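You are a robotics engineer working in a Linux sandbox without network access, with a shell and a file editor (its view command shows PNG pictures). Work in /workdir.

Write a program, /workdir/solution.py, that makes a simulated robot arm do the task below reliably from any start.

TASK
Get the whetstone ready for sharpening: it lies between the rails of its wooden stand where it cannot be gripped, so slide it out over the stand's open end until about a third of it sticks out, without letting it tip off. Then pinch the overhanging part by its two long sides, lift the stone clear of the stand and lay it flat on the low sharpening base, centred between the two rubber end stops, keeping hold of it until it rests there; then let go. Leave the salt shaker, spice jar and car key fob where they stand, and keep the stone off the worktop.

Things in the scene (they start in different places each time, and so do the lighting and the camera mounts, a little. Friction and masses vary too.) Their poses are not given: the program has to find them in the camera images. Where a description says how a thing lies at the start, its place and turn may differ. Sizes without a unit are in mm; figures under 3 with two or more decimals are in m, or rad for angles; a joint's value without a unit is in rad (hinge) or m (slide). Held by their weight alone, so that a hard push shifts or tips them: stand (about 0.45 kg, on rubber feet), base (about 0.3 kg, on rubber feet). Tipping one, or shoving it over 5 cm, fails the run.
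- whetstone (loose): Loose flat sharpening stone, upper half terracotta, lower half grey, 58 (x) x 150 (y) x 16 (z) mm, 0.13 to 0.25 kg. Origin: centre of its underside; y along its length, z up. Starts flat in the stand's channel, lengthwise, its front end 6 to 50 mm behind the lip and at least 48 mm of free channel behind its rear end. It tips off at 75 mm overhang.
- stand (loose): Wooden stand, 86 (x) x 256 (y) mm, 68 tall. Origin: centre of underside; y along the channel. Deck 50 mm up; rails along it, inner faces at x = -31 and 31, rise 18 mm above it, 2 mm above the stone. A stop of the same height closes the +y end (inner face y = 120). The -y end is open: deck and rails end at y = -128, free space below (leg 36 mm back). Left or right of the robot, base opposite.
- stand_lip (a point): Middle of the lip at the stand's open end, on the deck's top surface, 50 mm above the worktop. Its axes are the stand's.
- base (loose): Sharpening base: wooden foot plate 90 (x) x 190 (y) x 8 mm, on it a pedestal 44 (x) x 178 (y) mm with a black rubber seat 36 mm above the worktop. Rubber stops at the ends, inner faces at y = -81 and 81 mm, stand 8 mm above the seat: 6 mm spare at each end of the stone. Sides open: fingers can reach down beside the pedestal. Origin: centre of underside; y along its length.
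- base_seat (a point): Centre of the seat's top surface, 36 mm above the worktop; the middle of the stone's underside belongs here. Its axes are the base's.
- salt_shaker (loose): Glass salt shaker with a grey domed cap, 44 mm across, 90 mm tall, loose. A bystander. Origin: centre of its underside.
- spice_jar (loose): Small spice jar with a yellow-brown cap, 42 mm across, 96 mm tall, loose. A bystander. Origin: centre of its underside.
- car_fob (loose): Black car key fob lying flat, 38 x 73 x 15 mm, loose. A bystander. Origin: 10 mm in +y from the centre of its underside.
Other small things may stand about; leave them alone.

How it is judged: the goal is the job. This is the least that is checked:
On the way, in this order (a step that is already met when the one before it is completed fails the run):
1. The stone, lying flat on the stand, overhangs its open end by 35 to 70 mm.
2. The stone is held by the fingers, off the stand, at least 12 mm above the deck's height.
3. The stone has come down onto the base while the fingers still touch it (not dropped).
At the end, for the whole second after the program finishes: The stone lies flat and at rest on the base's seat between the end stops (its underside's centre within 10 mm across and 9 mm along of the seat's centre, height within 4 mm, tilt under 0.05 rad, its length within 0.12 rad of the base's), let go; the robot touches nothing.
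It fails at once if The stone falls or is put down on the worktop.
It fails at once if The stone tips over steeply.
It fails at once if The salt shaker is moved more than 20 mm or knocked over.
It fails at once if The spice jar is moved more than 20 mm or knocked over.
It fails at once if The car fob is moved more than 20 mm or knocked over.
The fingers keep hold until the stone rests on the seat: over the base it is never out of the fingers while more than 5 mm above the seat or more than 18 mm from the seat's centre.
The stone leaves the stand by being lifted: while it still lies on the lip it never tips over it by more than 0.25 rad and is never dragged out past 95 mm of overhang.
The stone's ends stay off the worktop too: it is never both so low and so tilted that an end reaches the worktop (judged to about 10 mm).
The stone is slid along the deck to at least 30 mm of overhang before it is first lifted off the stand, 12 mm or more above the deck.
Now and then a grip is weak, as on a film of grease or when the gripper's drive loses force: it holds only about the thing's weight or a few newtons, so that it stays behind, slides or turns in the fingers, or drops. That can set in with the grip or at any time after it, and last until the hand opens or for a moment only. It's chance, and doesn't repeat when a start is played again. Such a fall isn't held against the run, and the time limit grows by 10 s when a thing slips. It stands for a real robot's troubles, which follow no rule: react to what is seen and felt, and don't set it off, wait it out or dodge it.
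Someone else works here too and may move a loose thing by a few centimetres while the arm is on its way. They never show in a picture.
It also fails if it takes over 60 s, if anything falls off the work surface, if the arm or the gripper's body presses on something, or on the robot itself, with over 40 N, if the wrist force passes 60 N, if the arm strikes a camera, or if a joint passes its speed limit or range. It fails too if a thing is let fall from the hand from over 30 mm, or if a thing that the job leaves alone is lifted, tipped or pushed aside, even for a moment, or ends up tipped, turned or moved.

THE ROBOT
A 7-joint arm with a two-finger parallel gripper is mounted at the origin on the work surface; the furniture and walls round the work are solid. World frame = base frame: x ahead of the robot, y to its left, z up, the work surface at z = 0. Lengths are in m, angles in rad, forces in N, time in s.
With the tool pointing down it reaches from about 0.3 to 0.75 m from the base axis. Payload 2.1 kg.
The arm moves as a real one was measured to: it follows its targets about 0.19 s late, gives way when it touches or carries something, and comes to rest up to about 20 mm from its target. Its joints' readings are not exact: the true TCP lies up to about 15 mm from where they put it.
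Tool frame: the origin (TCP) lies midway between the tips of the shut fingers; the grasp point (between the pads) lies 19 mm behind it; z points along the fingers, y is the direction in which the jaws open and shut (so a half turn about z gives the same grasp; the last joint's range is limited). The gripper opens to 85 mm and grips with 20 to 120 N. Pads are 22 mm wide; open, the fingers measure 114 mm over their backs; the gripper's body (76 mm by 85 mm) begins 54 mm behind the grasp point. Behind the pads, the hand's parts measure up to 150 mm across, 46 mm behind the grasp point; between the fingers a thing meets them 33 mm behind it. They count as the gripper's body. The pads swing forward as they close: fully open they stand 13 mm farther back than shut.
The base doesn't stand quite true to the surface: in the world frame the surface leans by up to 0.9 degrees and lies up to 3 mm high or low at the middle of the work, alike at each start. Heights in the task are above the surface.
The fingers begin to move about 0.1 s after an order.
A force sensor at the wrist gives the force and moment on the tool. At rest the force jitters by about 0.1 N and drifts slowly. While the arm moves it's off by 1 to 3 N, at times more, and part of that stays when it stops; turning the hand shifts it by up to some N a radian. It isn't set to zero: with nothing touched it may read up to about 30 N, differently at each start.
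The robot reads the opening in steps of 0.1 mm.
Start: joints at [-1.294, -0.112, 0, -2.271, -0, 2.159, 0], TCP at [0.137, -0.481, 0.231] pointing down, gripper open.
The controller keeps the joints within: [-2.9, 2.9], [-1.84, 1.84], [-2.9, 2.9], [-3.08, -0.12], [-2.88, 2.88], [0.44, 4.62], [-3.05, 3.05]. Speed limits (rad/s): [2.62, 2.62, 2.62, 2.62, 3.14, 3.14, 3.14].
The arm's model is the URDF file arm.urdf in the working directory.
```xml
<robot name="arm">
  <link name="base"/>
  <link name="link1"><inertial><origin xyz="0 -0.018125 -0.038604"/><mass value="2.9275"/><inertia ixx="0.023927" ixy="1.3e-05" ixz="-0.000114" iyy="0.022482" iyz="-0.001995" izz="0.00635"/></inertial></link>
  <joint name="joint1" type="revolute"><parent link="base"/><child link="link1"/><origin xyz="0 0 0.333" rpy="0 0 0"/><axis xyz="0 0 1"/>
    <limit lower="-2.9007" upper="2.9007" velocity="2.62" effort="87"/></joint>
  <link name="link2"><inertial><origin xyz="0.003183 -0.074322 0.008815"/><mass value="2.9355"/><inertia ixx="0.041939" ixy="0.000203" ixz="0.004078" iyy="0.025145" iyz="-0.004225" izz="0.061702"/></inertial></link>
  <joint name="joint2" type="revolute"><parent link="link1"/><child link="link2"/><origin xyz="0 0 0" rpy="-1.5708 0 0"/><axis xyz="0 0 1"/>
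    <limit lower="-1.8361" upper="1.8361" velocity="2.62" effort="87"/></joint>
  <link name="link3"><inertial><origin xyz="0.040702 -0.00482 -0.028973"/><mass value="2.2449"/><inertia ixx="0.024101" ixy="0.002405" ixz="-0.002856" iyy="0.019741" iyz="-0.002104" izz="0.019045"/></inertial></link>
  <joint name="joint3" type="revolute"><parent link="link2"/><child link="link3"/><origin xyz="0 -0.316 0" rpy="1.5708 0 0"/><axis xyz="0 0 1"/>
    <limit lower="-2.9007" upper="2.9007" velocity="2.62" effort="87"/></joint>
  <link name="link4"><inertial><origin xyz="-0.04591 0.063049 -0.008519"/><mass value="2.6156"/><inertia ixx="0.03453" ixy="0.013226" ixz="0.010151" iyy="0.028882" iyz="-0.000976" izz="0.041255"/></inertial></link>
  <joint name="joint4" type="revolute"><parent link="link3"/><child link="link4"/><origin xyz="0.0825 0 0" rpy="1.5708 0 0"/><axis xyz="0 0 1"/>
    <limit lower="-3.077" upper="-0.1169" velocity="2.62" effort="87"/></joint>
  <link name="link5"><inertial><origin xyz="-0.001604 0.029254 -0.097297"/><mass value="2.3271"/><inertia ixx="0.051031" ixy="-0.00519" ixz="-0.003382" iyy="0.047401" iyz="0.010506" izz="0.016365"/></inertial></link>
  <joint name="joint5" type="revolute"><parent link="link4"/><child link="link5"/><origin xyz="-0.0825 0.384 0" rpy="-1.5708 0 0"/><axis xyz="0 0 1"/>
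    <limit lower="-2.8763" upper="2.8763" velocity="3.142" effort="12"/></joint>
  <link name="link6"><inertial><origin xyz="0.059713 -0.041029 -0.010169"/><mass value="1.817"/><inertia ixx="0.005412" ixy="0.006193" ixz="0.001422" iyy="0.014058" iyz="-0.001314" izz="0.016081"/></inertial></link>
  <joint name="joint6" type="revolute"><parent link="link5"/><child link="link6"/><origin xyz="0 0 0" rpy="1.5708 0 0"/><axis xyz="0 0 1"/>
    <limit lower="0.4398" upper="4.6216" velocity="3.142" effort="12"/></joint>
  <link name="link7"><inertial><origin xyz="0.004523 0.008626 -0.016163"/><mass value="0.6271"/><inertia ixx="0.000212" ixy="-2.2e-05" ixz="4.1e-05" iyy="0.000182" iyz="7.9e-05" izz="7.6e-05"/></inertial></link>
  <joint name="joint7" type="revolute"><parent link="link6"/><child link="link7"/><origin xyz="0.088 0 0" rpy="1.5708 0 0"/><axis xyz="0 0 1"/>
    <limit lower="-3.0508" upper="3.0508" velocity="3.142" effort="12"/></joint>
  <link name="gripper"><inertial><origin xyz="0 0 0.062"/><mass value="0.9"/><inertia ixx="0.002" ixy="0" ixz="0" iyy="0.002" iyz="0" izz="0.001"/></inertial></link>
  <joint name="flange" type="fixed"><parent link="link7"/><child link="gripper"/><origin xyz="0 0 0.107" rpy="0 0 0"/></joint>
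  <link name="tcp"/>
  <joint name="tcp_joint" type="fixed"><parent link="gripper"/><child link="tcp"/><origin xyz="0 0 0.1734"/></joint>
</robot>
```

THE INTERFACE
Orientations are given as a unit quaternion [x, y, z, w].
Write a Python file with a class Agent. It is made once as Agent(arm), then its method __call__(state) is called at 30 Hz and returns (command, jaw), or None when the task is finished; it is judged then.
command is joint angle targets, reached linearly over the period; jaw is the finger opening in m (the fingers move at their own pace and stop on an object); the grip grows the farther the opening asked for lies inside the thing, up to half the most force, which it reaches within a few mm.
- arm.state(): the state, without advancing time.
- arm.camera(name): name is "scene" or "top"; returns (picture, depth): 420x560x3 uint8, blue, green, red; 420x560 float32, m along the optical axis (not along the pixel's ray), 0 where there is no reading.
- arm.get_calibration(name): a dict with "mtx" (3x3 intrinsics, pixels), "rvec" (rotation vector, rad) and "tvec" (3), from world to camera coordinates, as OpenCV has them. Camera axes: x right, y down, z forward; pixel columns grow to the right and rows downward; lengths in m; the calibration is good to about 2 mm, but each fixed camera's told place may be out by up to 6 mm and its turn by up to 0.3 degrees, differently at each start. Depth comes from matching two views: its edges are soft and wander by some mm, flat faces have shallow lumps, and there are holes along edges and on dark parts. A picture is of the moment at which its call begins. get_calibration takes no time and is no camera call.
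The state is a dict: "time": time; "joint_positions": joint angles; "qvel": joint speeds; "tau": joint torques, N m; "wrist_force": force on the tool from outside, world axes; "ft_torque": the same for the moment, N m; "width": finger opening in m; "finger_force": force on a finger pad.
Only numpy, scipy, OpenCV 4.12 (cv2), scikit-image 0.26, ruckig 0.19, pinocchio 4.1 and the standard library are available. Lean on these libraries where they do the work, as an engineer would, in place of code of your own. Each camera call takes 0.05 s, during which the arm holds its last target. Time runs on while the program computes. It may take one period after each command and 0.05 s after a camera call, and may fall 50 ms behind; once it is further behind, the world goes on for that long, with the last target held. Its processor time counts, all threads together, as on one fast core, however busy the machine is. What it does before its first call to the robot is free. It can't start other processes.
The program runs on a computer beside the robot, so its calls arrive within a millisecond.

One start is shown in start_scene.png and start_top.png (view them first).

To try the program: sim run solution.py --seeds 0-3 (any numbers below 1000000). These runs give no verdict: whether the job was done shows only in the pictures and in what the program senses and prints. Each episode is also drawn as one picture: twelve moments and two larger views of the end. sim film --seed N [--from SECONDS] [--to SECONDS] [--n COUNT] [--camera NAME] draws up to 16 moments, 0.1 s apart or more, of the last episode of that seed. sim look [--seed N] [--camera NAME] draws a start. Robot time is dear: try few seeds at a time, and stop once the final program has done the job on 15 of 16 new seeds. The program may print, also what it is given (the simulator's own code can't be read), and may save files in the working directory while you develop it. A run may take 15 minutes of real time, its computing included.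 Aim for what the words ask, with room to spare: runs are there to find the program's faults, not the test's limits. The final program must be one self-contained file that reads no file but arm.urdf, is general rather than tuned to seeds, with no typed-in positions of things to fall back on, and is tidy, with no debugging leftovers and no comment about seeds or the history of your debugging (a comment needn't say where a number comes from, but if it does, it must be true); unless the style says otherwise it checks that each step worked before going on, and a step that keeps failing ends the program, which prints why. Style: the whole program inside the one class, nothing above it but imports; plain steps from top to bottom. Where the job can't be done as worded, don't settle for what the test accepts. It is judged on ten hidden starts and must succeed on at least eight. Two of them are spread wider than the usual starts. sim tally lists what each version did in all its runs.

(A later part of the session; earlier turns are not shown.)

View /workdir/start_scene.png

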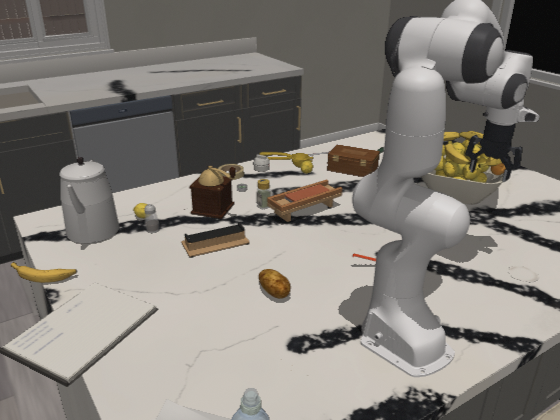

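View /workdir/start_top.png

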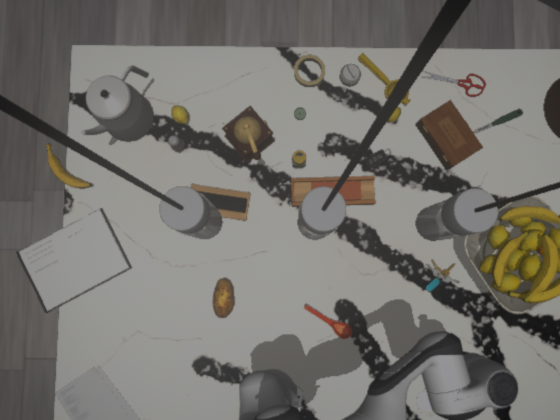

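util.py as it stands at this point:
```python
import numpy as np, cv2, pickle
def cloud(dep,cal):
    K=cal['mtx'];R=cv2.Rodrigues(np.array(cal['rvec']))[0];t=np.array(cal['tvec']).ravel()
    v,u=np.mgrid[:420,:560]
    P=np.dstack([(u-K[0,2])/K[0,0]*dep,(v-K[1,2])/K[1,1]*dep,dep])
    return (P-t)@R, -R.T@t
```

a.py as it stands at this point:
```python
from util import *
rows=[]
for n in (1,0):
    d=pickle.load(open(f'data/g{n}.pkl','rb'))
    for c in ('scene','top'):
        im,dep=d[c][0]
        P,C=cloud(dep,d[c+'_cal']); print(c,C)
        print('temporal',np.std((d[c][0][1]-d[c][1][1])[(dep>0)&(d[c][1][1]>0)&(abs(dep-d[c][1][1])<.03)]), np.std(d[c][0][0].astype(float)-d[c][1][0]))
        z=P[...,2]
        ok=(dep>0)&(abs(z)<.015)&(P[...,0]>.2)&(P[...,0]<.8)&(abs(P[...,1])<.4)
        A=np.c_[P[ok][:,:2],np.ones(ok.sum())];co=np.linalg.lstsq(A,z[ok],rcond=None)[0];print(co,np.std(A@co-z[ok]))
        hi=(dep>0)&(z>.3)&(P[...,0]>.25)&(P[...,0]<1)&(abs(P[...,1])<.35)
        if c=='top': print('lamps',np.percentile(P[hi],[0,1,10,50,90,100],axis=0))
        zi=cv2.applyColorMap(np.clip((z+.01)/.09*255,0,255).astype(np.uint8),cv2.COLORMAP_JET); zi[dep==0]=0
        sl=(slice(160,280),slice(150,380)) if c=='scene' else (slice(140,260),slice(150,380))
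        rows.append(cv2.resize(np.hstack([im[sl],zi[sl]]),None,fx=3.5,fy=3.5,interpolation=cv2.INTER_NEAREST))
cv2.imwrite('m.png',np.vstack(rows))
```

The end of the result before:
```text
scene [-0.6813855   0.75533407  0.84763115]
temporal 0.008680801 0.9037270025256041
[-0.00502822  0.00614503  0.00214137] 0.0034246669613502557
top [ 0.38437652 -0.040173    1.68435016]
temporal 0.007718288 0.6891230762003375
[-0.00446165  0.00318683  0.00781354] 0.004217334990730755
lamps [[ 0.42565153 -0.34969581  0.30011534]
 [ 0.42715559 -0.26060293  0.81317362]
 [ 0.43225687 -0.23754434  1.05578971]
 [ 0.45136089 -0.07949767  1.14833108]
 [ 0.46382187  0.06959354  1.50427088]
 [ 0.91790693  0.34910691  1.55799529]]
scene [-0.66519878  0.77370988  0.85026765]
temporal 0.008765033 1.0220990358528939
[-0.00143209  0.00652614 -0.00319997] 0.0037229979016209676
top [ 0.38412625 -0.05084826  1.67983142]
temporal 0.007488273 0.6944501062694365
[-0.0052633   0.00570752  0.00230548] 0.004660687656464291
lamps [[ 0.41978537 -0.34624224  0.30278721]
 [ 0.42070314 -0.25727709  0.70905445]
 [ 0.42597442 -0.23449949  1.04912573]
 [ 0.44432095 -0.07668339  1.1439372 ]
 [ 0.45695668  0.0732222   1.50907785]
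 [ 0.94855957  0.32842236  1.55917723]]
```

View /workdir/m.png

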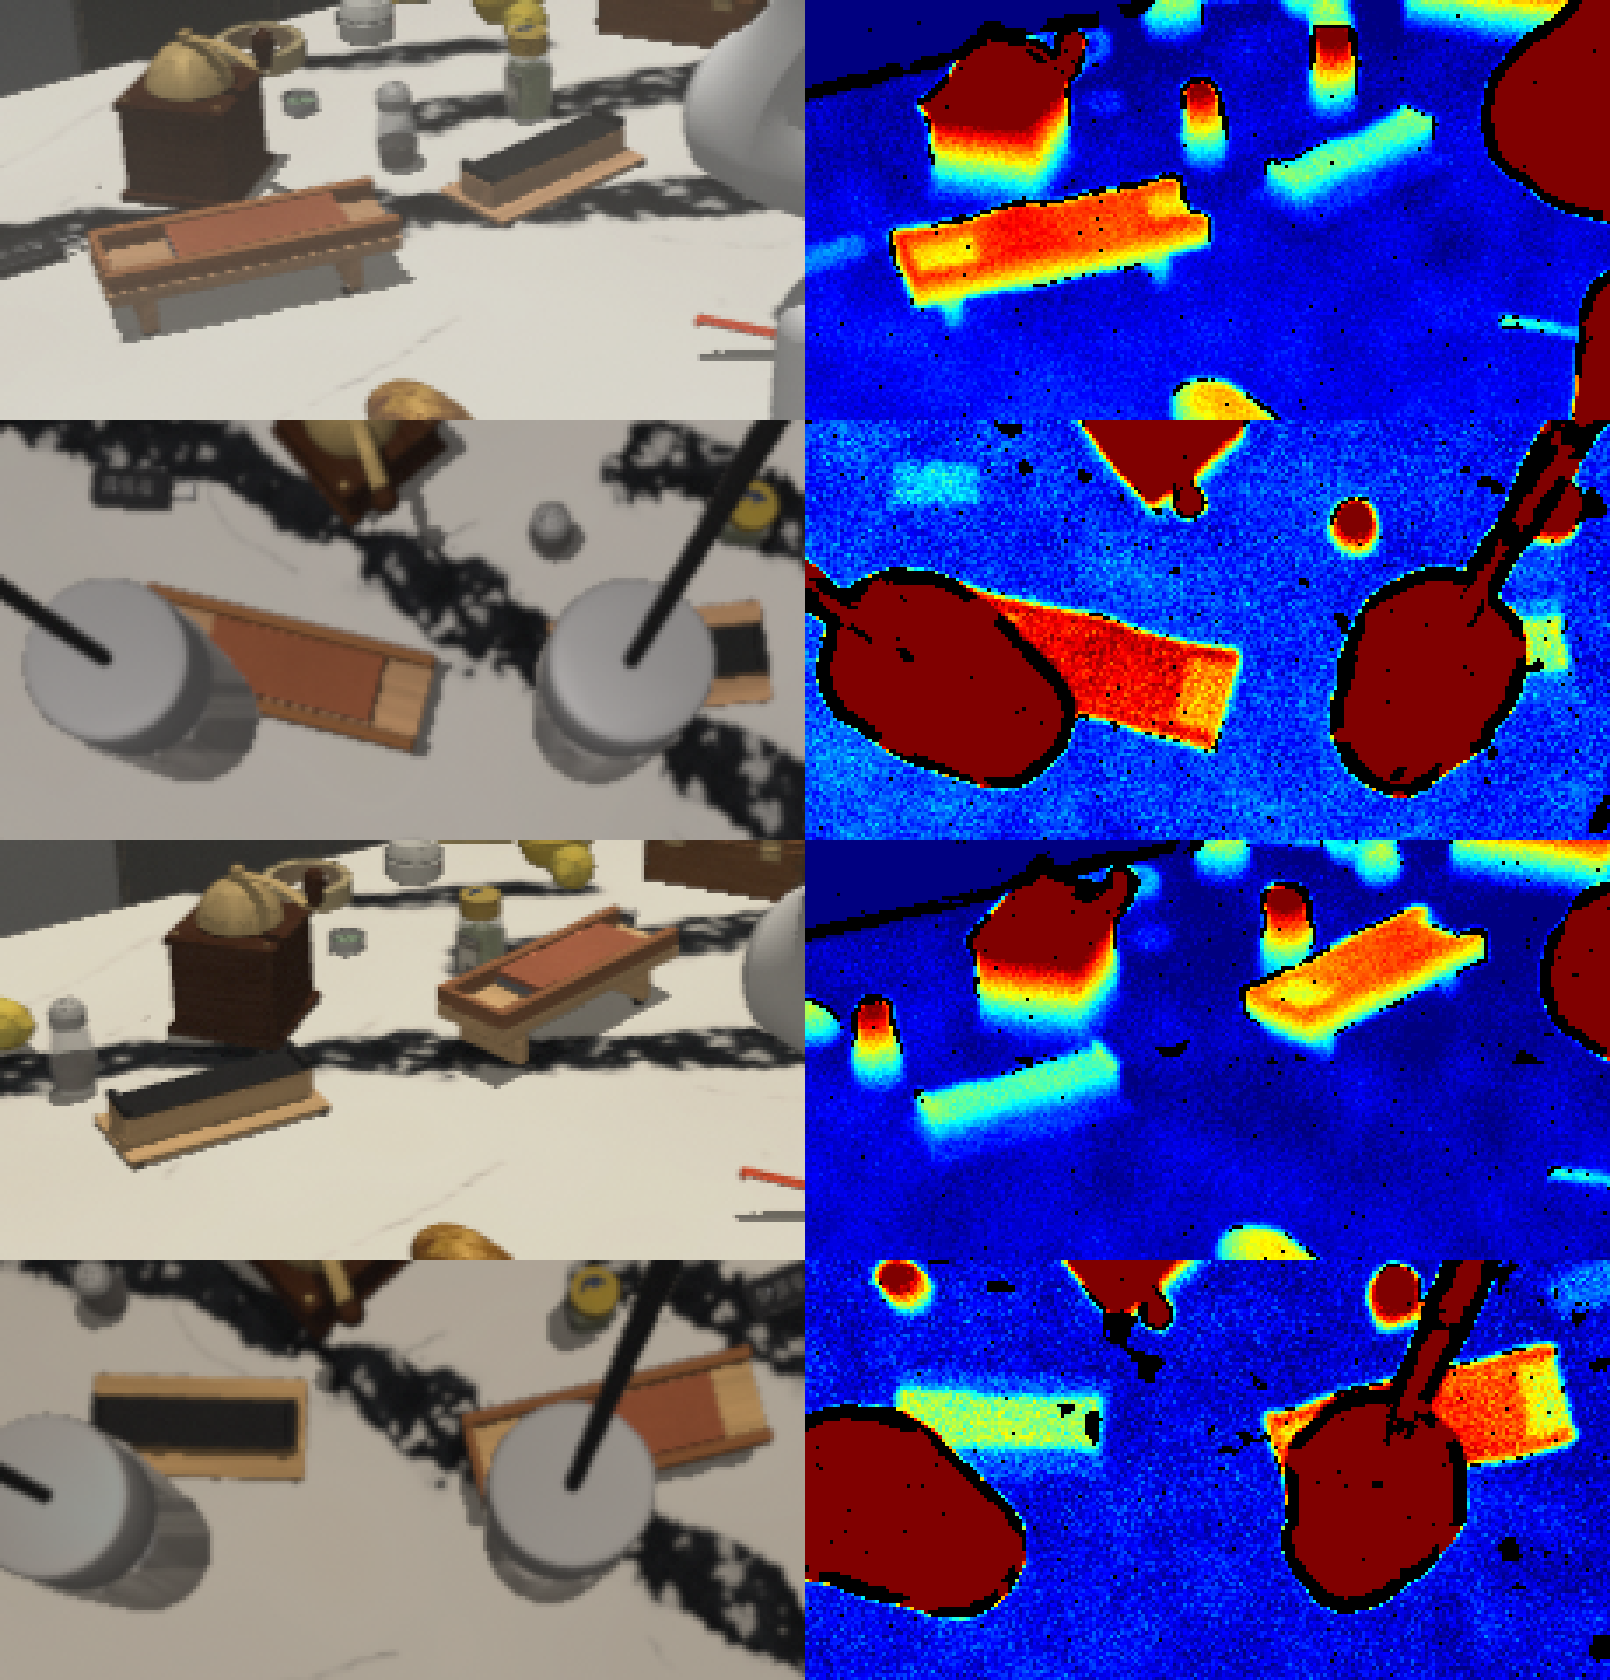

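```bash
cd /workdir; cat > exp1.py <<'E'
import numpy as np, pickle, os, pinocchio as pin, time
class Agent:
    def __init__(s, arm):
        s.arm=arm; s.m=pin.buildModelFromUrdf('arm.urdf'); s.d=s.m.createData(); s.f=s.m.getFrameId('tcp')
        s.g=s.run(); s.log=[]; s.shots=[]
    def fk(s,q):
        pin.framesForwardKinematics(s.m,s.d,q); return s.d.oMf[s.f].copy()
    def ik(s,p,yaw,q):
        R=pin.rpy.rpyToMatrix(np.pi,0,yaw); q=q.copy()
        for _ in range(8):
            T=s.fk(q); e=np.r_[p-T.translation,pin.log3(R@T.rotation.T)]
            J=pin.computeFrameJacobian(s.m,s.d,q,s.f,pin.LOCAL_WORLD_ALIGNED); J[:,2]=0
            q+=np.linalg.lstsq(J,e,rcond=1e-4)[0]
        return q
    def __call__(s,st):
        s.st=st
        r=next(s.g,None)
        if r is not None: s.log.append((st,r[0].copy(),r[1]))
        return r
    def move(s,p,yaw,T,hold=1.0):
        a=s.x.copy(); b=np.r_[p,yaw]; n=int(T*30)
        for i in range(1,n+1):
            u=i/n; u=u**3*(10-15*u+6*u*u); s.x=a+(b-a)*u
            s.q=s.ik(s.x[:3],s.x[3],s.q); yield s.q,s.jaw
        for i in range(int(hold*30)): yield s.q,s.jaw
        T=s.fk(s.st['joint_positions']); print(np.round(b,3),np.round((T.translation-b[:3])*1e3,1),np.round((s.st['joint_positions']-s.q)*1e3,1),np.round(s.st['wrist_force'],1))
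    def shot(s):
        d={'state':s.st}
        for c in ('scene','top'):
            d[c]=[s.arm.camera(c) for _ in range(3)]; d[c+'_cal']=s.arm.get_calibration(c)
        s.shots.append(d)
    def run(s):
        s.q=s.st['joint_positions'].copy(); s.x=np.r_[s.fk(s.q).translation,-1.294]; s.jaw=0.
        s.shot(); Y=-np.pi/2
        yield from s.move([.42,-.25,.23],Y,1.5)
        yield from s.move([.45,-.25,.12],Y,1); s.shot()
        yield from s.move([.45,-.05,.12],Y,1); s.shot()
        yield from s.move([.45,.25,.12],Y,1.5); s.shot()
        s.jaw=.085
        yield from s.move([.45,.25,.12],Y,.3); s.shot()
        s.jaw=.058
        yield from s.move([.45,.15,.12],Y,3); s.shot()
        yield from s.move([.45,.15,.09],Y,2)
        yield from s.move([.45,.15,.12],Y,2)
        yield from s.move([.455,.15,.12],Y,.5)
        yield from s.move([.46,.15,.12],Y,.5)
        yield from s.move([.455,.15,.12],Y,.5)
        yield from s.move([.455,.155,.12],Y,.5)
        yield from s.move([.455,.16,.12],Y,.5)
        pickle.dump((s.log,s.shots),open(f'data/e1_{int(time.time()*1000)%100000}.pkl','wb'))
E
sim run exp1.py --seeds 3; ls data; python3 -c "import matplotlib"
```

```text
seed 3: ran (30.97 s, 0.07 s of it while the program computed)
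  peaks (forces smoothed over 0.04 s; joint_speed as a share of its limit): {'wrist_N': 2.01, 'joint_speed': 0.43}; upsets: ['base was moved 25 mm at 5.8 s']
  printed:
    [ 0.42  -0.25   0.23  -1.571] [-7.   3.8 -2.8] [ -8.9 -11.1   8.6 -16.8   0.   -6.9 -19. ] [ 2.7 -0.6 -0.4]
    [ 0.45  -0.25   0.12  -1.571] [-5.5  1.  -4.9] [-12.4   5.2   8.6  -4.2   0.   -7.  -21.7] [ 2.5 -0.3  0.2]
    [ 0.45  -0.05   0.12  -1.571] [ 0.6  1.4 -4.3] [ -0.8  25.5   4.   24.2   0.  -24.8 -12.3] [2.6 0.1 0.4]
    [ 0.45   0.25   0.12  -1.571] [-3.3 -0.5 -4.2] [ -5.6  -4.6   7.6 -22.6   0.   27.3 -17.6] [ 2.4 -0.3  0.3]
    [ 0.45   0.25   0.12  -1.571] [-3.3 -0.4 -4.2] [ -5.6  -4.6   7.6 -22.5   0.   27.3 -17.6] [ 2.4 -0.1 -0. ]
    [ 0.45   0.15   0.12  -1.571] [ 2.   5.2 -6.8] [ 7.6 31.9  1.4 23.   0.  -6.3 22.8] [ 2.4 -0.2 -0.1]
    [ 0.45   0.15   0.09  -1.571] [-4.3  3.1  0.5] [  7.6   2.    1.4  10.9   0.  -30.5  22.8] [ 3.2 -0.5  0.3]
    [ 0.45   0.15   0.12  -1.571] [ 1.1  4.9 -9.1] [ 7.6 23.   1.4 -2.7  0.  32.1 22.4] [ 2.7 -0.3  0.1]
    [ 0.455  0.15   0.12  -1.571] [-1.7  4.2 -7.6] [  7.9  10.6   1.4 -14.1   0.   33.9  22.6] [ 2.9 -0.2 -0. ]
    [ 0.46   0.15   0.12  -1.571] [-3.3  3.6 -4.6] [  7.8  -1.7   1.4 -21.1   0.   31.6  22.6] [2.6 0.  0.3]
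    [ 0.455  0.15   0.12  -1.571] [ 1.1  3.4 -4.9] [ 4.6 10.6  1.4 -5.2  0.  25.6 19.3] [2.6 0.  0.2]
    [ 0.455  0.155  0.12  -1.571] [ 0.8 -0.8 -4.9] [ -3.5   6.5   1.4 -10.5   0.   26.8   9.4] [ 2.6 -0.5 -0. ]
    [ 0.455  0.16   0.12  -1.571] [-0.6 -1.5 -4.9] [ -4.    2.3   1.4 -16.    0.   28.   -0.4] [ 3.  -0.3 -0.1]
seed 3 drawn, picture: /workdir/pics/film_3_3.png
1 run
e1_21506.pkl
g0.pkl
g1.pkl
Traceback (most recent call last):
  File "<string>", line 1, in <module>
    import matplotlib
ModuleNotFoundError: No module named 'matplotlib'
```

```bash
cd /workdir; cat >> util.py <<'E'
def plot(series,fn,W=1500,H=190):
    out=[]
    cols=[(255,0,0),(0,150,0),(0,0,255),(0,0,0),(200,0,200),(0,160,200),(160,160,0)]
    for name,t,Y in series:
        Y=np.asarray(Y,float).reshape(len(t),-1); t=np.asarray(t)
        im=np.full((H,W,3),255,np.uint8); lo,hi=np.nanmin(Y),np.nanmax(Y); hi+=1e-9
        X=(t-t[0])/(t[-1]-t[0])*(W-1)
        for s in range(int(np.ceil(t[0])),int(t[-1])+1):
            x=int((s-t[0])/(t[-1]-t[0])*(W-1)); cv2.line(im,(x,0),(x,H),(225,225,225)); cv2.putText(im,str(s),(x,H-3),0,.35,(0,0,0))
        if lo<0<hi: y=int(H-8-(0-lo)/(hi-lo)*(H-16)); cv2.line(im,(0,y),(W,y),(190,190,190))
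        for k in range(Y.shape[1]):
            cv2.polylines(im,[np.c_[X,H-8-(Y[:,k]-lo)/(hi-lo)*(H-16)].astype(np.int32)],False,cols[k%7],1,cv2.LINE_AA)
        cv2.putText(im,f'{name} [{lo:.3g},{hi:.3g}]',(5,14),0,.5,(0,0,0)); cv2.line(im,(0,H-1),(W,H-1),(0,0,0)); out.append(im)
    cv2.imwrite(fn,np.vstack(out))
E
cat > a.py <<'E'
from util import *
log,shots=pickle.load(open('data/e1_21506.pkl','rb'))
t=np.array([l[0]['time'] for l in log]);q=np.array([l[0]['joint_positions'] for l in log]);c=np.array([l[1] for l in log])
plot([(f'q{j+1}',t,np.c_[q[:,j],c[:,j]]) for j in (1,3,5)]+[('err',t,(q-c).clip(-.05,.05)),('F',t,[l[0]['wrist_force']-log[0][0]['wrist_force'] for l in log]),('M',t,[l[0]['ft_torque'] for l in log]),('w',t,[l[0]['width'] for l in log])],'p.png')
rows=[]
for d in shots[1:]:
    im,dep=d['scene'][0];P,C=cloud(dep,d['scene_cal']);z=P[...,2]
    zi=cv2.applyColorMap(np.clip((z+.01)/.3*255,0,255).astype(np.uint8),cv2.COLORMAP_JET); zi[dep==0]=0
    sl=(slice(90,270),slice(150,400))
    rows.append(cv2.resize(np.hstack([im[sl],zi[sl],d['top'][0][0][130:310,150:400]]),None,fx=2,fy=2,interpolation=cv2.INTER_NEAREST))
cv2.imwrite('m.png',np.vstack(rows))
E
python3 a.py
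```

View /workdir/m.png

View /workdir/p.png

View /workdir/pics/film_3_3.png

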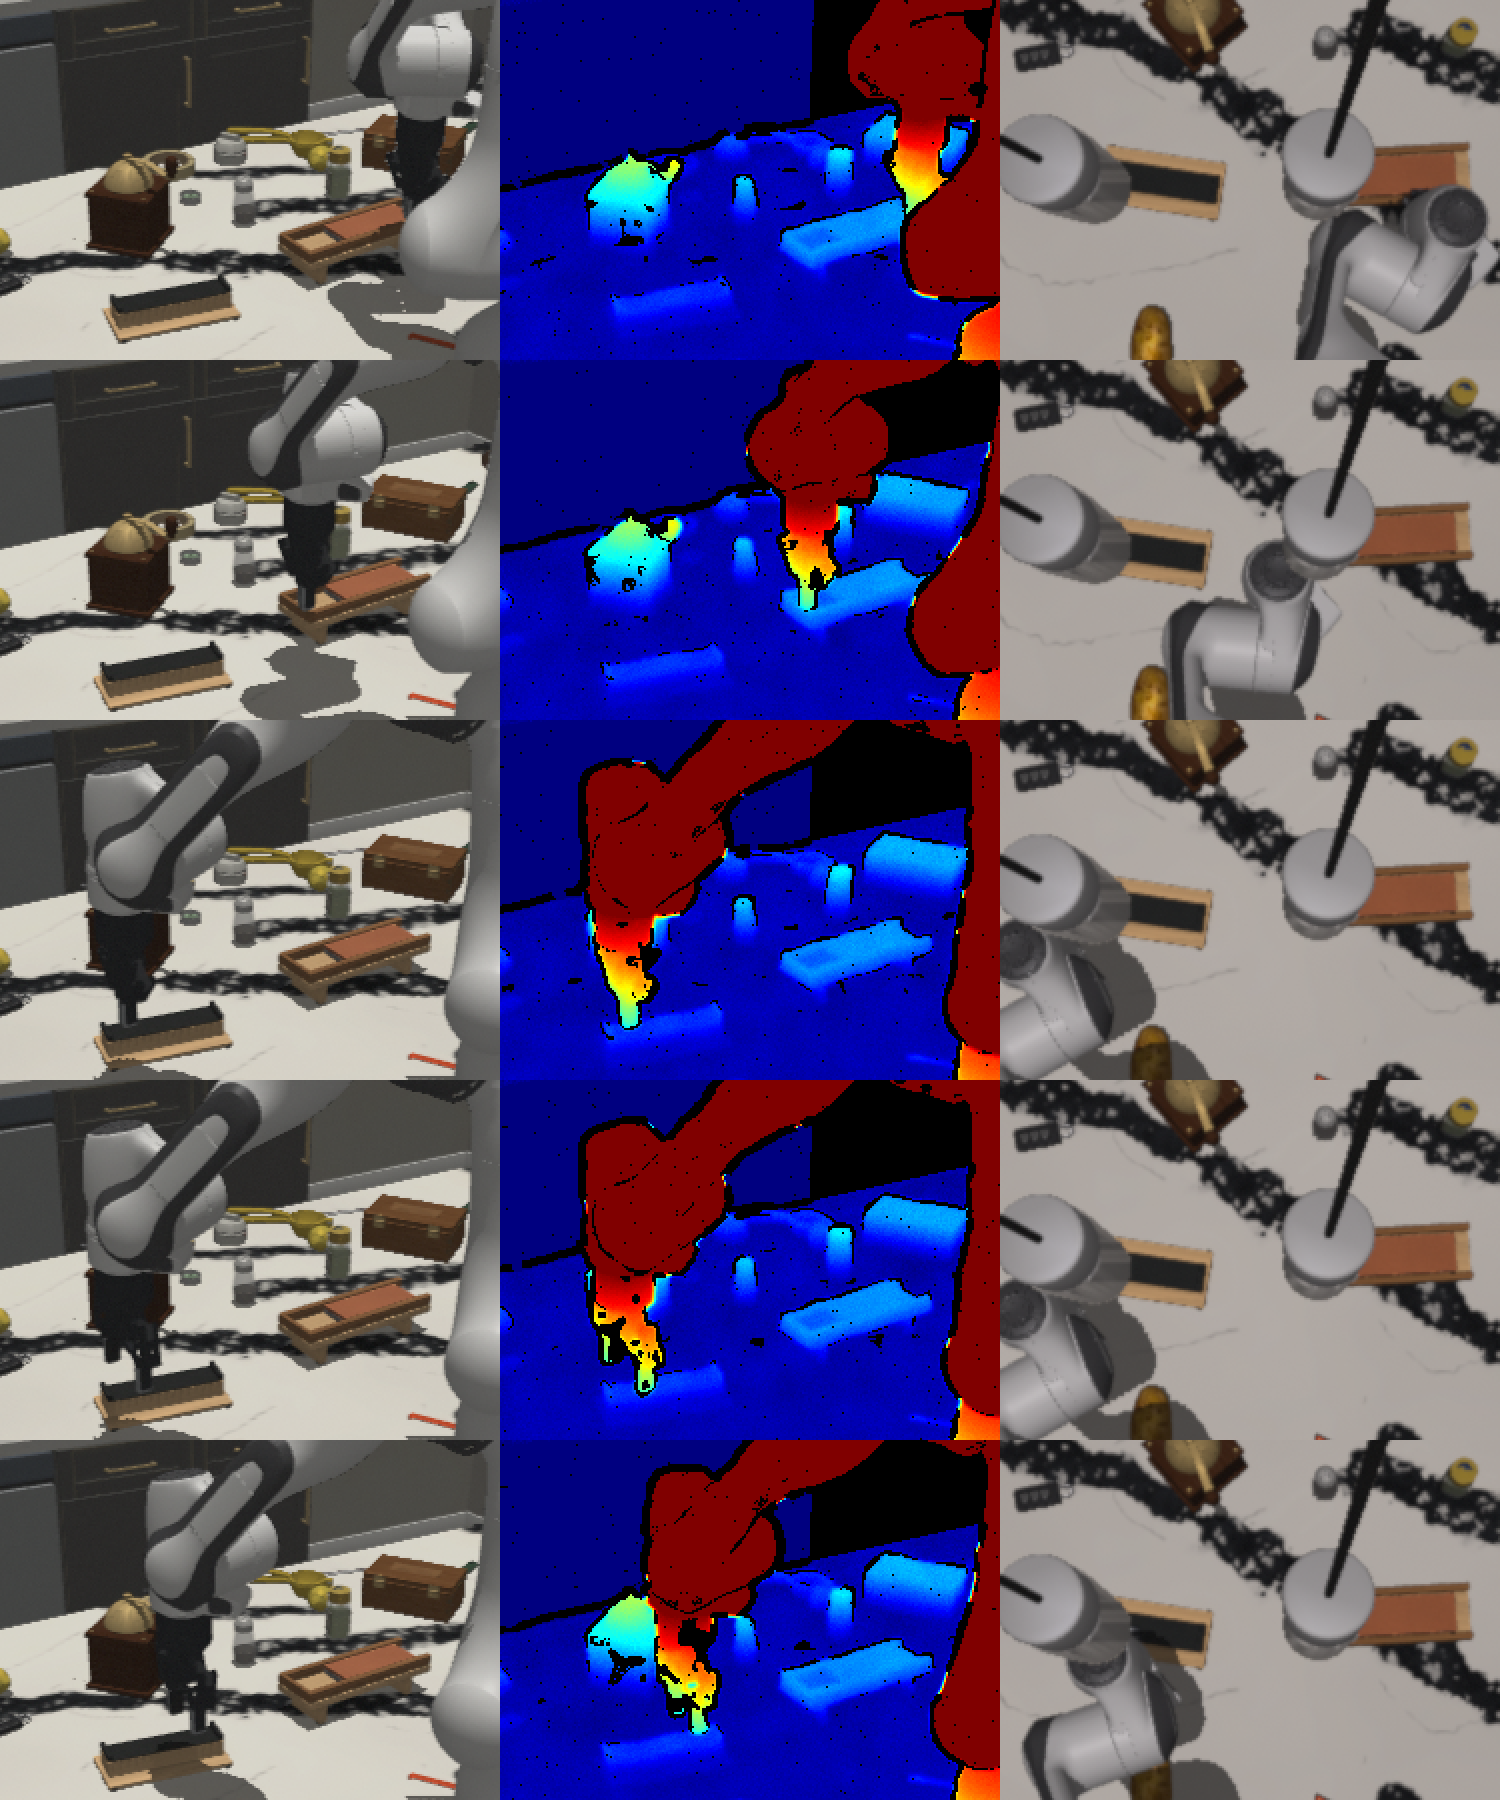

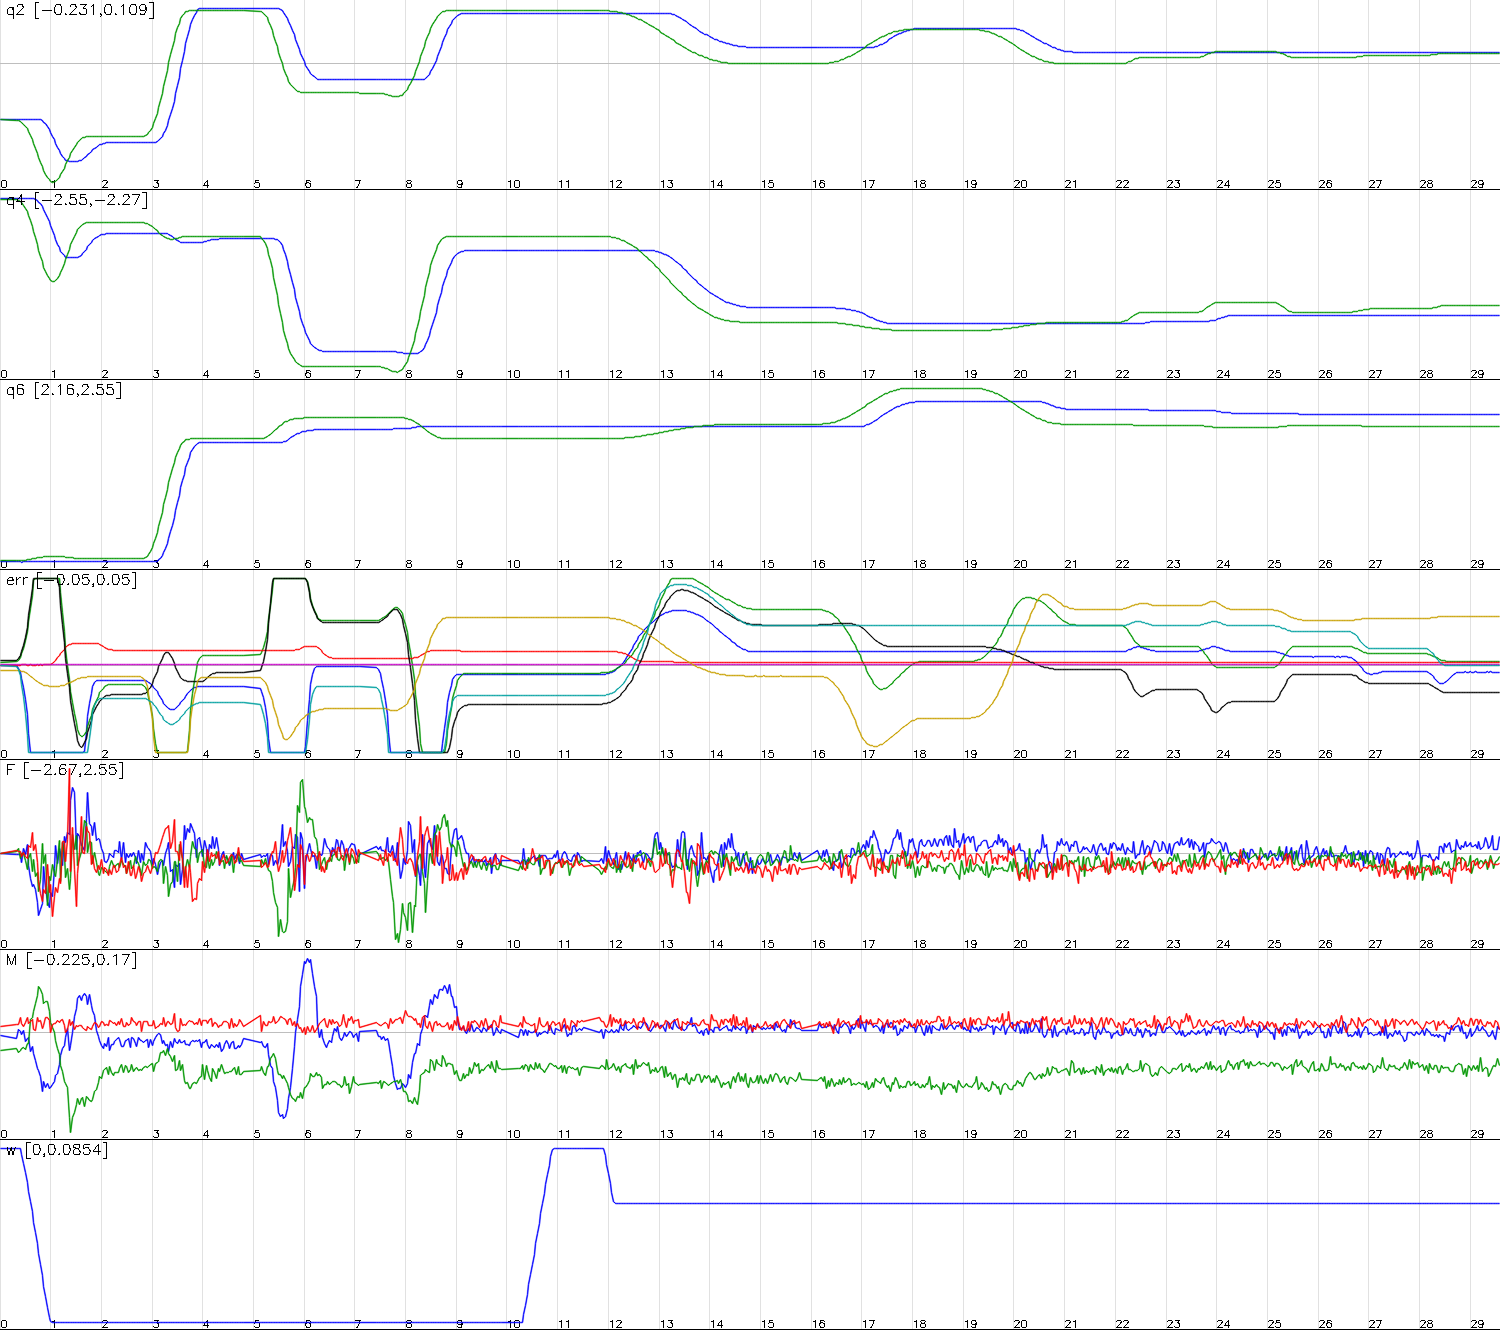

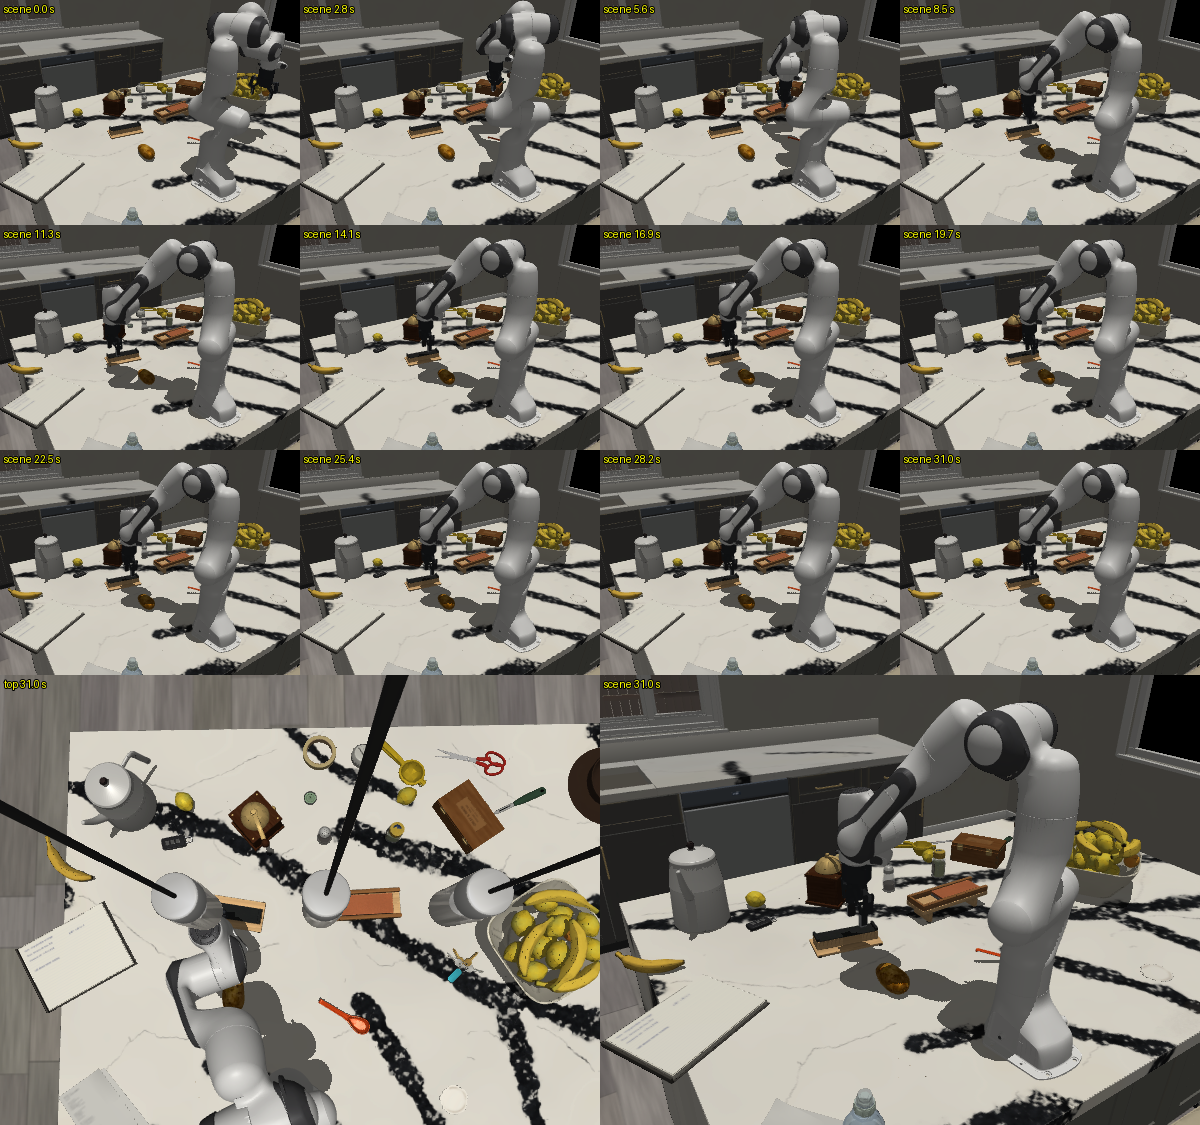

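```bash
cd /workdir; cat > a.py <<'E'
from util import *
import pinocchio as pin
from scipy.optimize import least_squares
np.set_printoptions(precision=3,suppress=True,linewidth=150)
log,shots=pickle.load(open('data/e1_21506.pkl','rb'))
t=np.array([l[0]['time'] for l in log]);q=np.array([l[0]['joint_positions'] for l in log]);c=np.array([l[1] for l in log])
v=np.array([l[0]['qvel'] for l in log]);tau=np.array([l[0]['tau'] for l in log])
m=pin.buildModelFromUrdf('arm.urdf');d=m.createData();f=m.getFrameId('tcp')
g=np.array([pin.computeGeneralizedGravity(m,d,x).copy() for x in q])
r=tau-g
plot([(f'tau{j+1}',t,np.c_[r[:,j],np.sign(v[:,j])*(abs(v[:,j])>.004)*.3]) for j in range(7)],'p.png')
for fr in ('tcp','gripper'):
  J=np.array([pin.computeFrameJacobian(m,d,x,m.getFrameId(fr),pin.LOCAL_WORLD_ALIGNED).copy() for x in q])
  for dl in (1,2,3):
    e=np.roll(c,dl,0)-q
    def res(p):
        K=np.einsum('nij,i,nik->njk',J,np.r_[[p[7]]*3,[p[8]]*3],J)+np.diag(p[:7])
        D=np.einsum('nij,i,nik->njk',J,np.r_[[p[16]]*3,[p[17]]*3],J)+np.diag(p[9:16])
        return (np.einsum('njk,nk->nj',K,e)-np.einsum('njk,nk->nj',D,v)+p[18:]-r)[5:].ravel()
    s=least_squares(res,np.ones(25)); print(fr,dl,np.std(s.fun),s.x)
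E
python3 a.py
```

View /workdir/p.png

```text
tcp 1 0.22383822557921995 [  30.955   40.608   66.723   27.859 1729.793   26.753   14.894  194.594    1.526    6.078    7.544    1.489    7.274   12.329    4.551    2.294
   26.947    0.716   -0.342   -0.252   -0.236    0.257    0.01     0.096   -0.029]
tcp 2 0.1788572967139386 [  39.671   44.499   73.288   30.047 1155.453   26.863   16.649  246.351    2.611    6.589    8.055    2.205    8.038   11.17     3.95     2.147
   28.888    1.091   -0.267   -0.077   -0.153    0.133    0.019    0.064   -0.012]
tcp 3 0.16648420885613452 [ 48.544  47.639  81.253  30.941 508.007  26.504  17.26  304.462   4.126   6.56    8.173   3.384   8.258   9.319   3.189   1.698  28.266   1.596
  -0.183   0.106  -0.058  -0.003   0.031   0.023  -0.002]
gripper 1 0.18521622963535014 [  24.564   29.547   41.255   26.911 3762.184   25.909   11.592  234.002    7.863    4.795    6.039    2.378    6.367    1.638    3.745    1.914
   32.987    0.986   -0.326   -0.274   -0.311    0.237    0.024    0.077   -0.035]
gripper 2 0.11151393083986472 [  32.208   30.22    43.282   27.152 2560.944   25.868   11.823  303.252   10.564    5.292    6.441    2.893    6.396    0.43     3.034    1.63
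   36.358    1.449   -0.237   -0.093   -0.229    0.097    0.014    0.038   -0.025]
gripper 3 0.03338603961855407 [ 40.555  29.211  46.108  25.306 957.607  25.235  10.332 390.248  14.303   5.384   6.582   3.96    5.779  -1.261   2.15    1.062  37.434   2.081
  -0.129   0.114  -0.125  -0.075   0.002  -0.017  -0.025]
```

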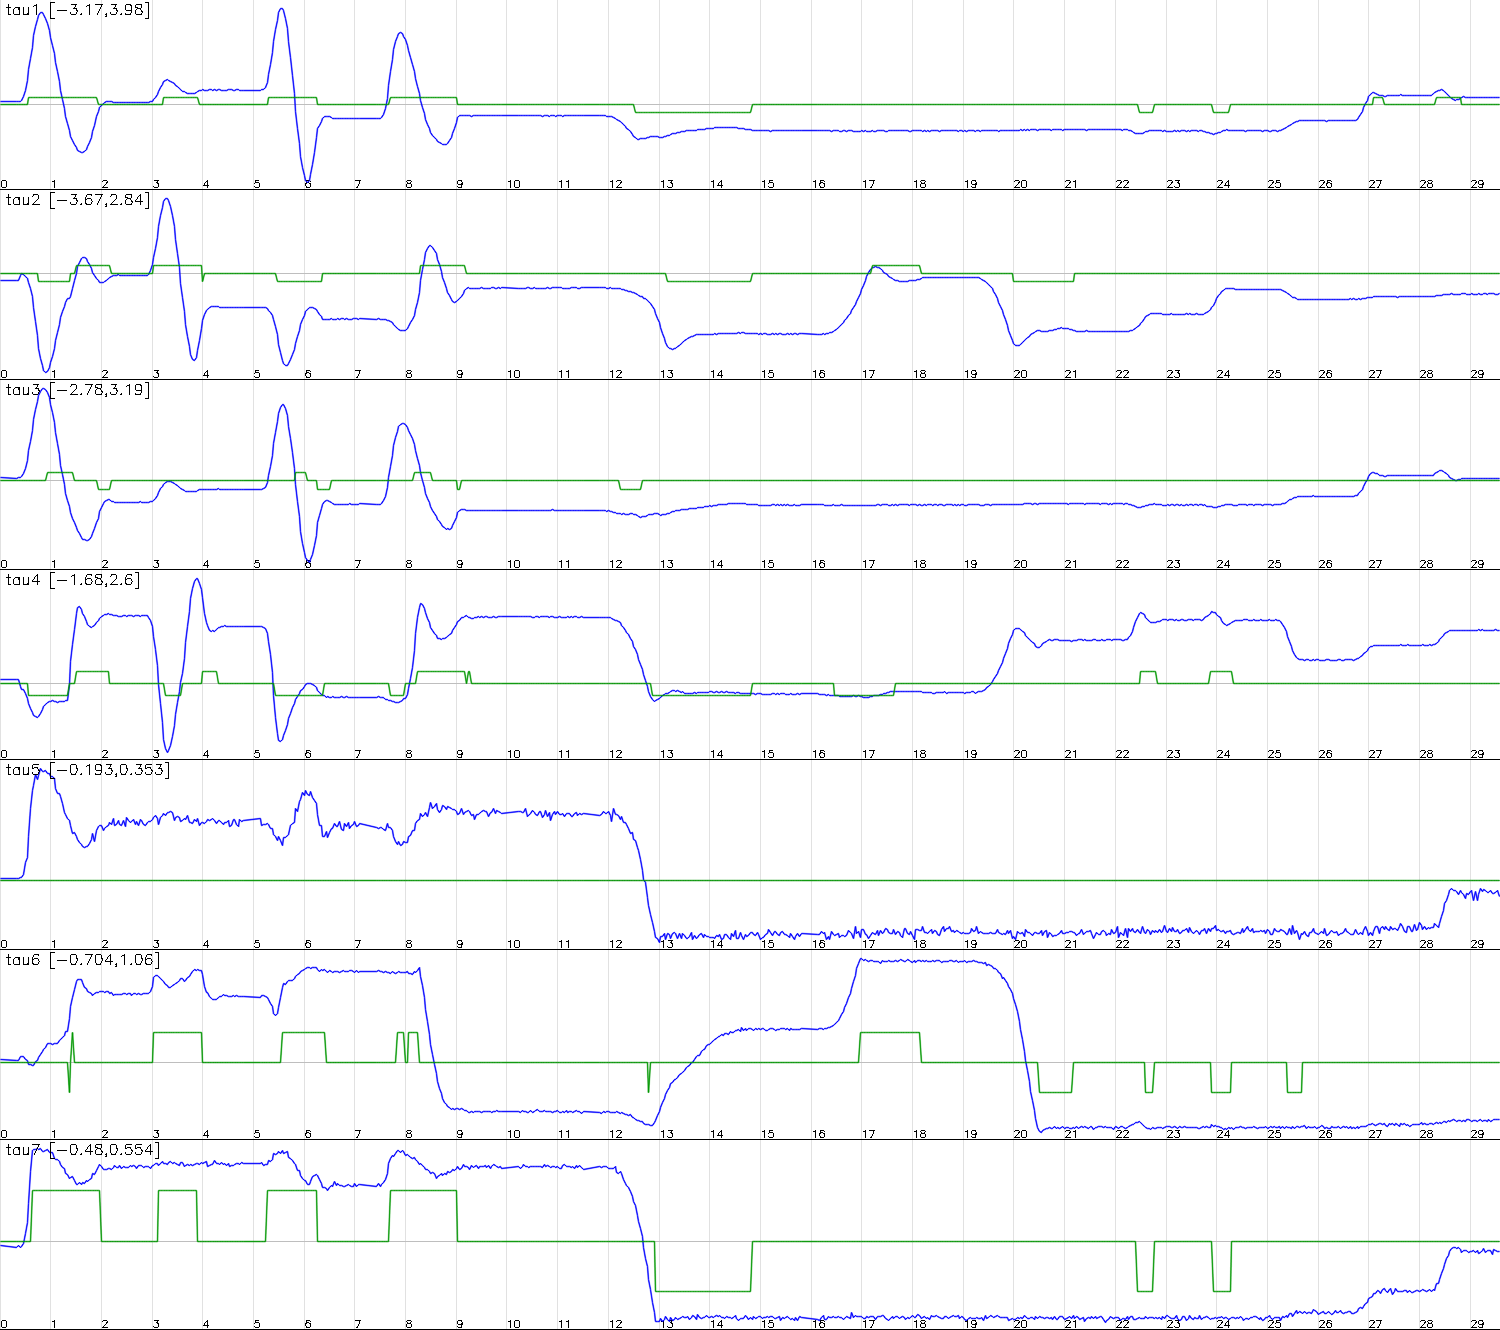

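```bash
cd /workdir; cat > sur.py <<'E'
from util import *
import pinocchio as pin, itertools,sys
np.set_printoptions(precision=2,suppress=True,linewidth=150)
m=pin.buildModelFromUrdf('arm.urdf');d=m.createData();f=m.getFrameId('tcp');fg=m.getFrameId('gripper')
def KD(q):
    J=pin.computeFrameJacobian(m,d,q,fg,pin.LOCAL_WORLD_ALIGNED)
    return np.diag([40,30,50,25,35,25,10.])+J.T@np.diag([400]*3+[15]*3)@J, np.diag([4,6,5,5,3,2,1.])+J.T@np.diag([37]*3+[2]*3)@J
def fk(q): pin.framesForwardKinematics(m,d,q); return d.oMf[f].copy()
def ik(p,yaw,q):
    R=pin.rpy.rpyToMatrix(np.pi,0,yaw); q=q.copy()
    for _ in range(4):
        T=fk(q); e=np.r_[p-T.translation,pin.log3(R@T.rotation.T)]
        J=pin.computeFrameJacobian(m,d,q,f,pin.LOCAL_WORLD_ALIGNED); J[:,2]=0
        q+=np.linalg.lstsq(J,e,rcond=1e-4)[0]
    return q
class Plant:
    def __init__(s,q,fs=1.):
        s.q=q.copy();s.v=np.zeros(7);s.h=[q.copy()]*4;s.fc=fs*np.array([1.1,1.1,1,1,.8,.85,.45]);s.b=np.array([0,1.2,.1,-.75,0,-.18,0]);s.fr=np.zeros(7)
    def step(s,c):
        s.h=s.h[1:]+[c.copy()];K,D=KD(s.q);M=pin.crba(m,d,s.q);M=np.triu(M)+np.triu(M,1).T+np.eye(7)*.1
        n=6;h=1/30/n;A=np.linalg.inv(M+h*D)
        for i in range(n):
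            u=(i+1)/n+.5
            cc=s.h[0]+(s.h[1]-s.h[0])*u if u<1 else s.h[1]+(s.h[2]-s.h[1])*(u-1)
            v=A@(M@s.v+h*(K@(cc-s.q)+s.b+s.fr))
            for _ in range(4):
                for j in range(7):
                    nf=min(max(s.fr[j]-v[j]/(h*A[j,j]),-s.fc[j]),s.fc[j]); v+=A[:,j]*h*(nf-s.fr[j]); s.fr[j]=nf
            s.v=v;s.q=s.q+h*v
if __name__=='__main__':
  log,_=pickle.load(open('data/e1_21506.pkl','rb'))
  P=Plant(log[0][0]['joint_positions']);E=[]
  for l in log: E.append(P.q-l[0]['joint_positions']);P.step(l[1])
  print('model rms mrad',np.std(E,0)*1e3)
  q=log[0][0]['joint_positions'];x=np.r_[fk(q).translation,-1.294];ref=[];ends=[];slow=[]
  for b,T,sl in [([.45,-.05,.15,-1.5],1.8,0),([.46,-.04,.10,-1.5],.8,0),([.46,-.04,.055,-1.5],1.5,1),([.48,-.14,.055,-1.5],2.5,1),([.48,-.14,.12,-1.5],.8,0),([.5,-.28,.12,-1.5],1,0),([.5,-.28,.05,-1.5],1.5,1),([.5,-.28,.12,-1.5],1.5,1),([.45,.2,.12,-1.8],2,0),([.453,.196,.12,-1.8],.4,1),([.453,.196,.04,-1.8],2.5,1)]:
    a=x.copy();n=int(T*30)
    for i in range(1,n+1):
        u=i/n;u=u**3*(10-15*u+6*u*u);x=a+(np.array(b)-a)*u;q=ik(x[:3],x[3],q);ref.append(q);slow.append(sl)
    ref+=[q]*15;slow+=[sl]*15;ends.append(len(ref)-1)
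  ref=np.array(ref);slow=np.array(slow)>0
  X=np.array([fk(q).translation for q in ref])
  def run(kp,ki,ff,v0,lam,fs,DL=3,show=False):
    P=Plant(ref[0],fs);I=np.zeros(7);out=[];R=[]
    FC=np.array([1.1,1.1,1,1,.8,.85,.45])
    r=lambda i:ref[max(i,0)]
    for i in range(len(ref)):
        K,D=KD(P.q);e=r(i-DL)-P.q;v=(r(i)-r(i-1))*30;a=(r(i)-2*r(i-1)+r(i-2))*900
        M=pin.crba(m,d,P.q);M=np.triu(M)+np.triu(M,1).T
        I=np.clip(I+ki*K@e/30,-2.5,2.5)
        u=D@v+M@a+ff*FC*np.tanh((v+lam*e)/v0)+I
        out.append(fk(P.q).translation-X[max(i-DL,0)]);R.append(e)
        P.step(r(i)+kp*e+np.linalg.solve(K,u))
    out=np.array(out)*1e3;n=np.linalg.norm(out,axis=1);R=np.array(R)*1e3
    if show: plot([('xyz',np.arange(len(out))/30,out),('q',np.arange(len(out))/30,R)],'p.png',H=400)
    return np.array([n[ends].mean(),n[ends].max(),np.sqrt((n[slow]**2).mean()),n[slow].max(),n.max(),abs(R[ends]).max()])
  for p in [(0,2,0,.01,0),(1,3,0,.01,0),(1.5,5,0,.01,0),(.5,2,.8,.01,0),(.5,2,.8,.01,2),(1,2,.8,.01,2),(1,3,.7,.01,3),(1,1,.8,.01,2),(.5,1,.8,.02,4),(1,2,.7,.005,1),(.7,2,.6,.01,4),(1.3,3,.8,.005,.5)]:
    print(p,run(*p,1.),run(*p,.7),run(*p,1.3))
E
time python3 sur.py
```

```text
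model rms mrad [6.72 3.61 2.35 3.02 0.   1.56 5.93]
(0, 2, 0, 0.01, 0) [ 1.93  4.08  3.37  9.5   9.5  13.24] [ 1.38  2.67  2.39  6.39  8.09 14.66] [ 2.29  4.62  4.23 12.72 12.72 15.52]
(1, 3, 0, 0.01, 0) [0.78 1.47 1.75 6.6  6.6  8.17] [0.65 1.36 1.27 4.77 4.77 7.19] [ 0.93  2.15  2.33  8.16  8.16 12.34]
(1.5, 5, 0, 0.01, 0) [1.47 5.03 1.73 5.4  9.59 8.8 ] [1.44 4.27 1.44 4.27 8.   6.06] [ 1.14  3.1   1.8   5.96  8.8  10.8 ]
(0.5, 2, 0.8, 0.01, 0) [ 1.64  4.3   1.54  4.21  6.12 11.43] [ 1.55  4.22  1.04  3.63  6.36 10.96] [ 1.8   4.47  2.25  5.96  6.34 12.59]
(0.5, 2, 0.8, 0.01, 2) [1.17 2.44 1.23 3.82 6.12 8.37] [1.29 2.33 1.   2.08 6.36 8.3 ] [1.24 2.65 1.79 5.74 5.94 8.46]
(1, 2, 0.8, 0.01, 2) [1.11 2.24 0.99 3.18 4.88 6.59] [1.13 2.08 0.9  2.09 5.29 6.7 ] [1.17 2.57 1.44 4.47 5.36 6.75]
(1, 3, 0.7, 0.01, 3) [0.82 1.66 1.01 3.88 4.51 4.53] [0.89 1.53 0.77 2.25 4.3  4.5 ] [0.82 1.74 1.45 5.08 5.88 6.36]
(1, 1, 0.8, 0.01, 2) [1.22 2.3  1.   2.34 5.81 5.92] [1.08 1.88 1.03 2.16 6.31 3.94] [1.52 2.97 1.52 4.05 5.3  8.  ]
(0.5, 1, 0.8, 0.02, 4) [1.49 2.76 1.31 3.2  7.11 7.38] [1.53 2.58 1.33 2.58 7.8  5.71] [1.78 3.41 1.92 5.06 6.49 9.48]
(1, 2, 0.7, 0.005, 1) [1.07 2.27 1.05 3.31 4.76 6.53] [1.03 2.07 0.77 1.99 5.04 6.54] [1.17 2.57 1.56 4.82 5.98 7.1 ]
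(0.7, 2, 0.6, 0.01, 4) [0.96 2.29 1.23 4.02 5.39 7.06] [0.99 2.   0.82 2.25 5.54 6.79] [1.06 2.63 1.84 5.69 6.66 9.37]
(1.3, 3, 0.8, 0.005, 0.5) [1.14 2.39 1.05 2.06 5.09 6.52] [0.93 2.01 1.09 2.93 4.29 7.01] [1.09 2.05 1.34 4.24 6.23 5.65]

real	0m13.154s
user	0m13.309s
sys	0m0.061s
```

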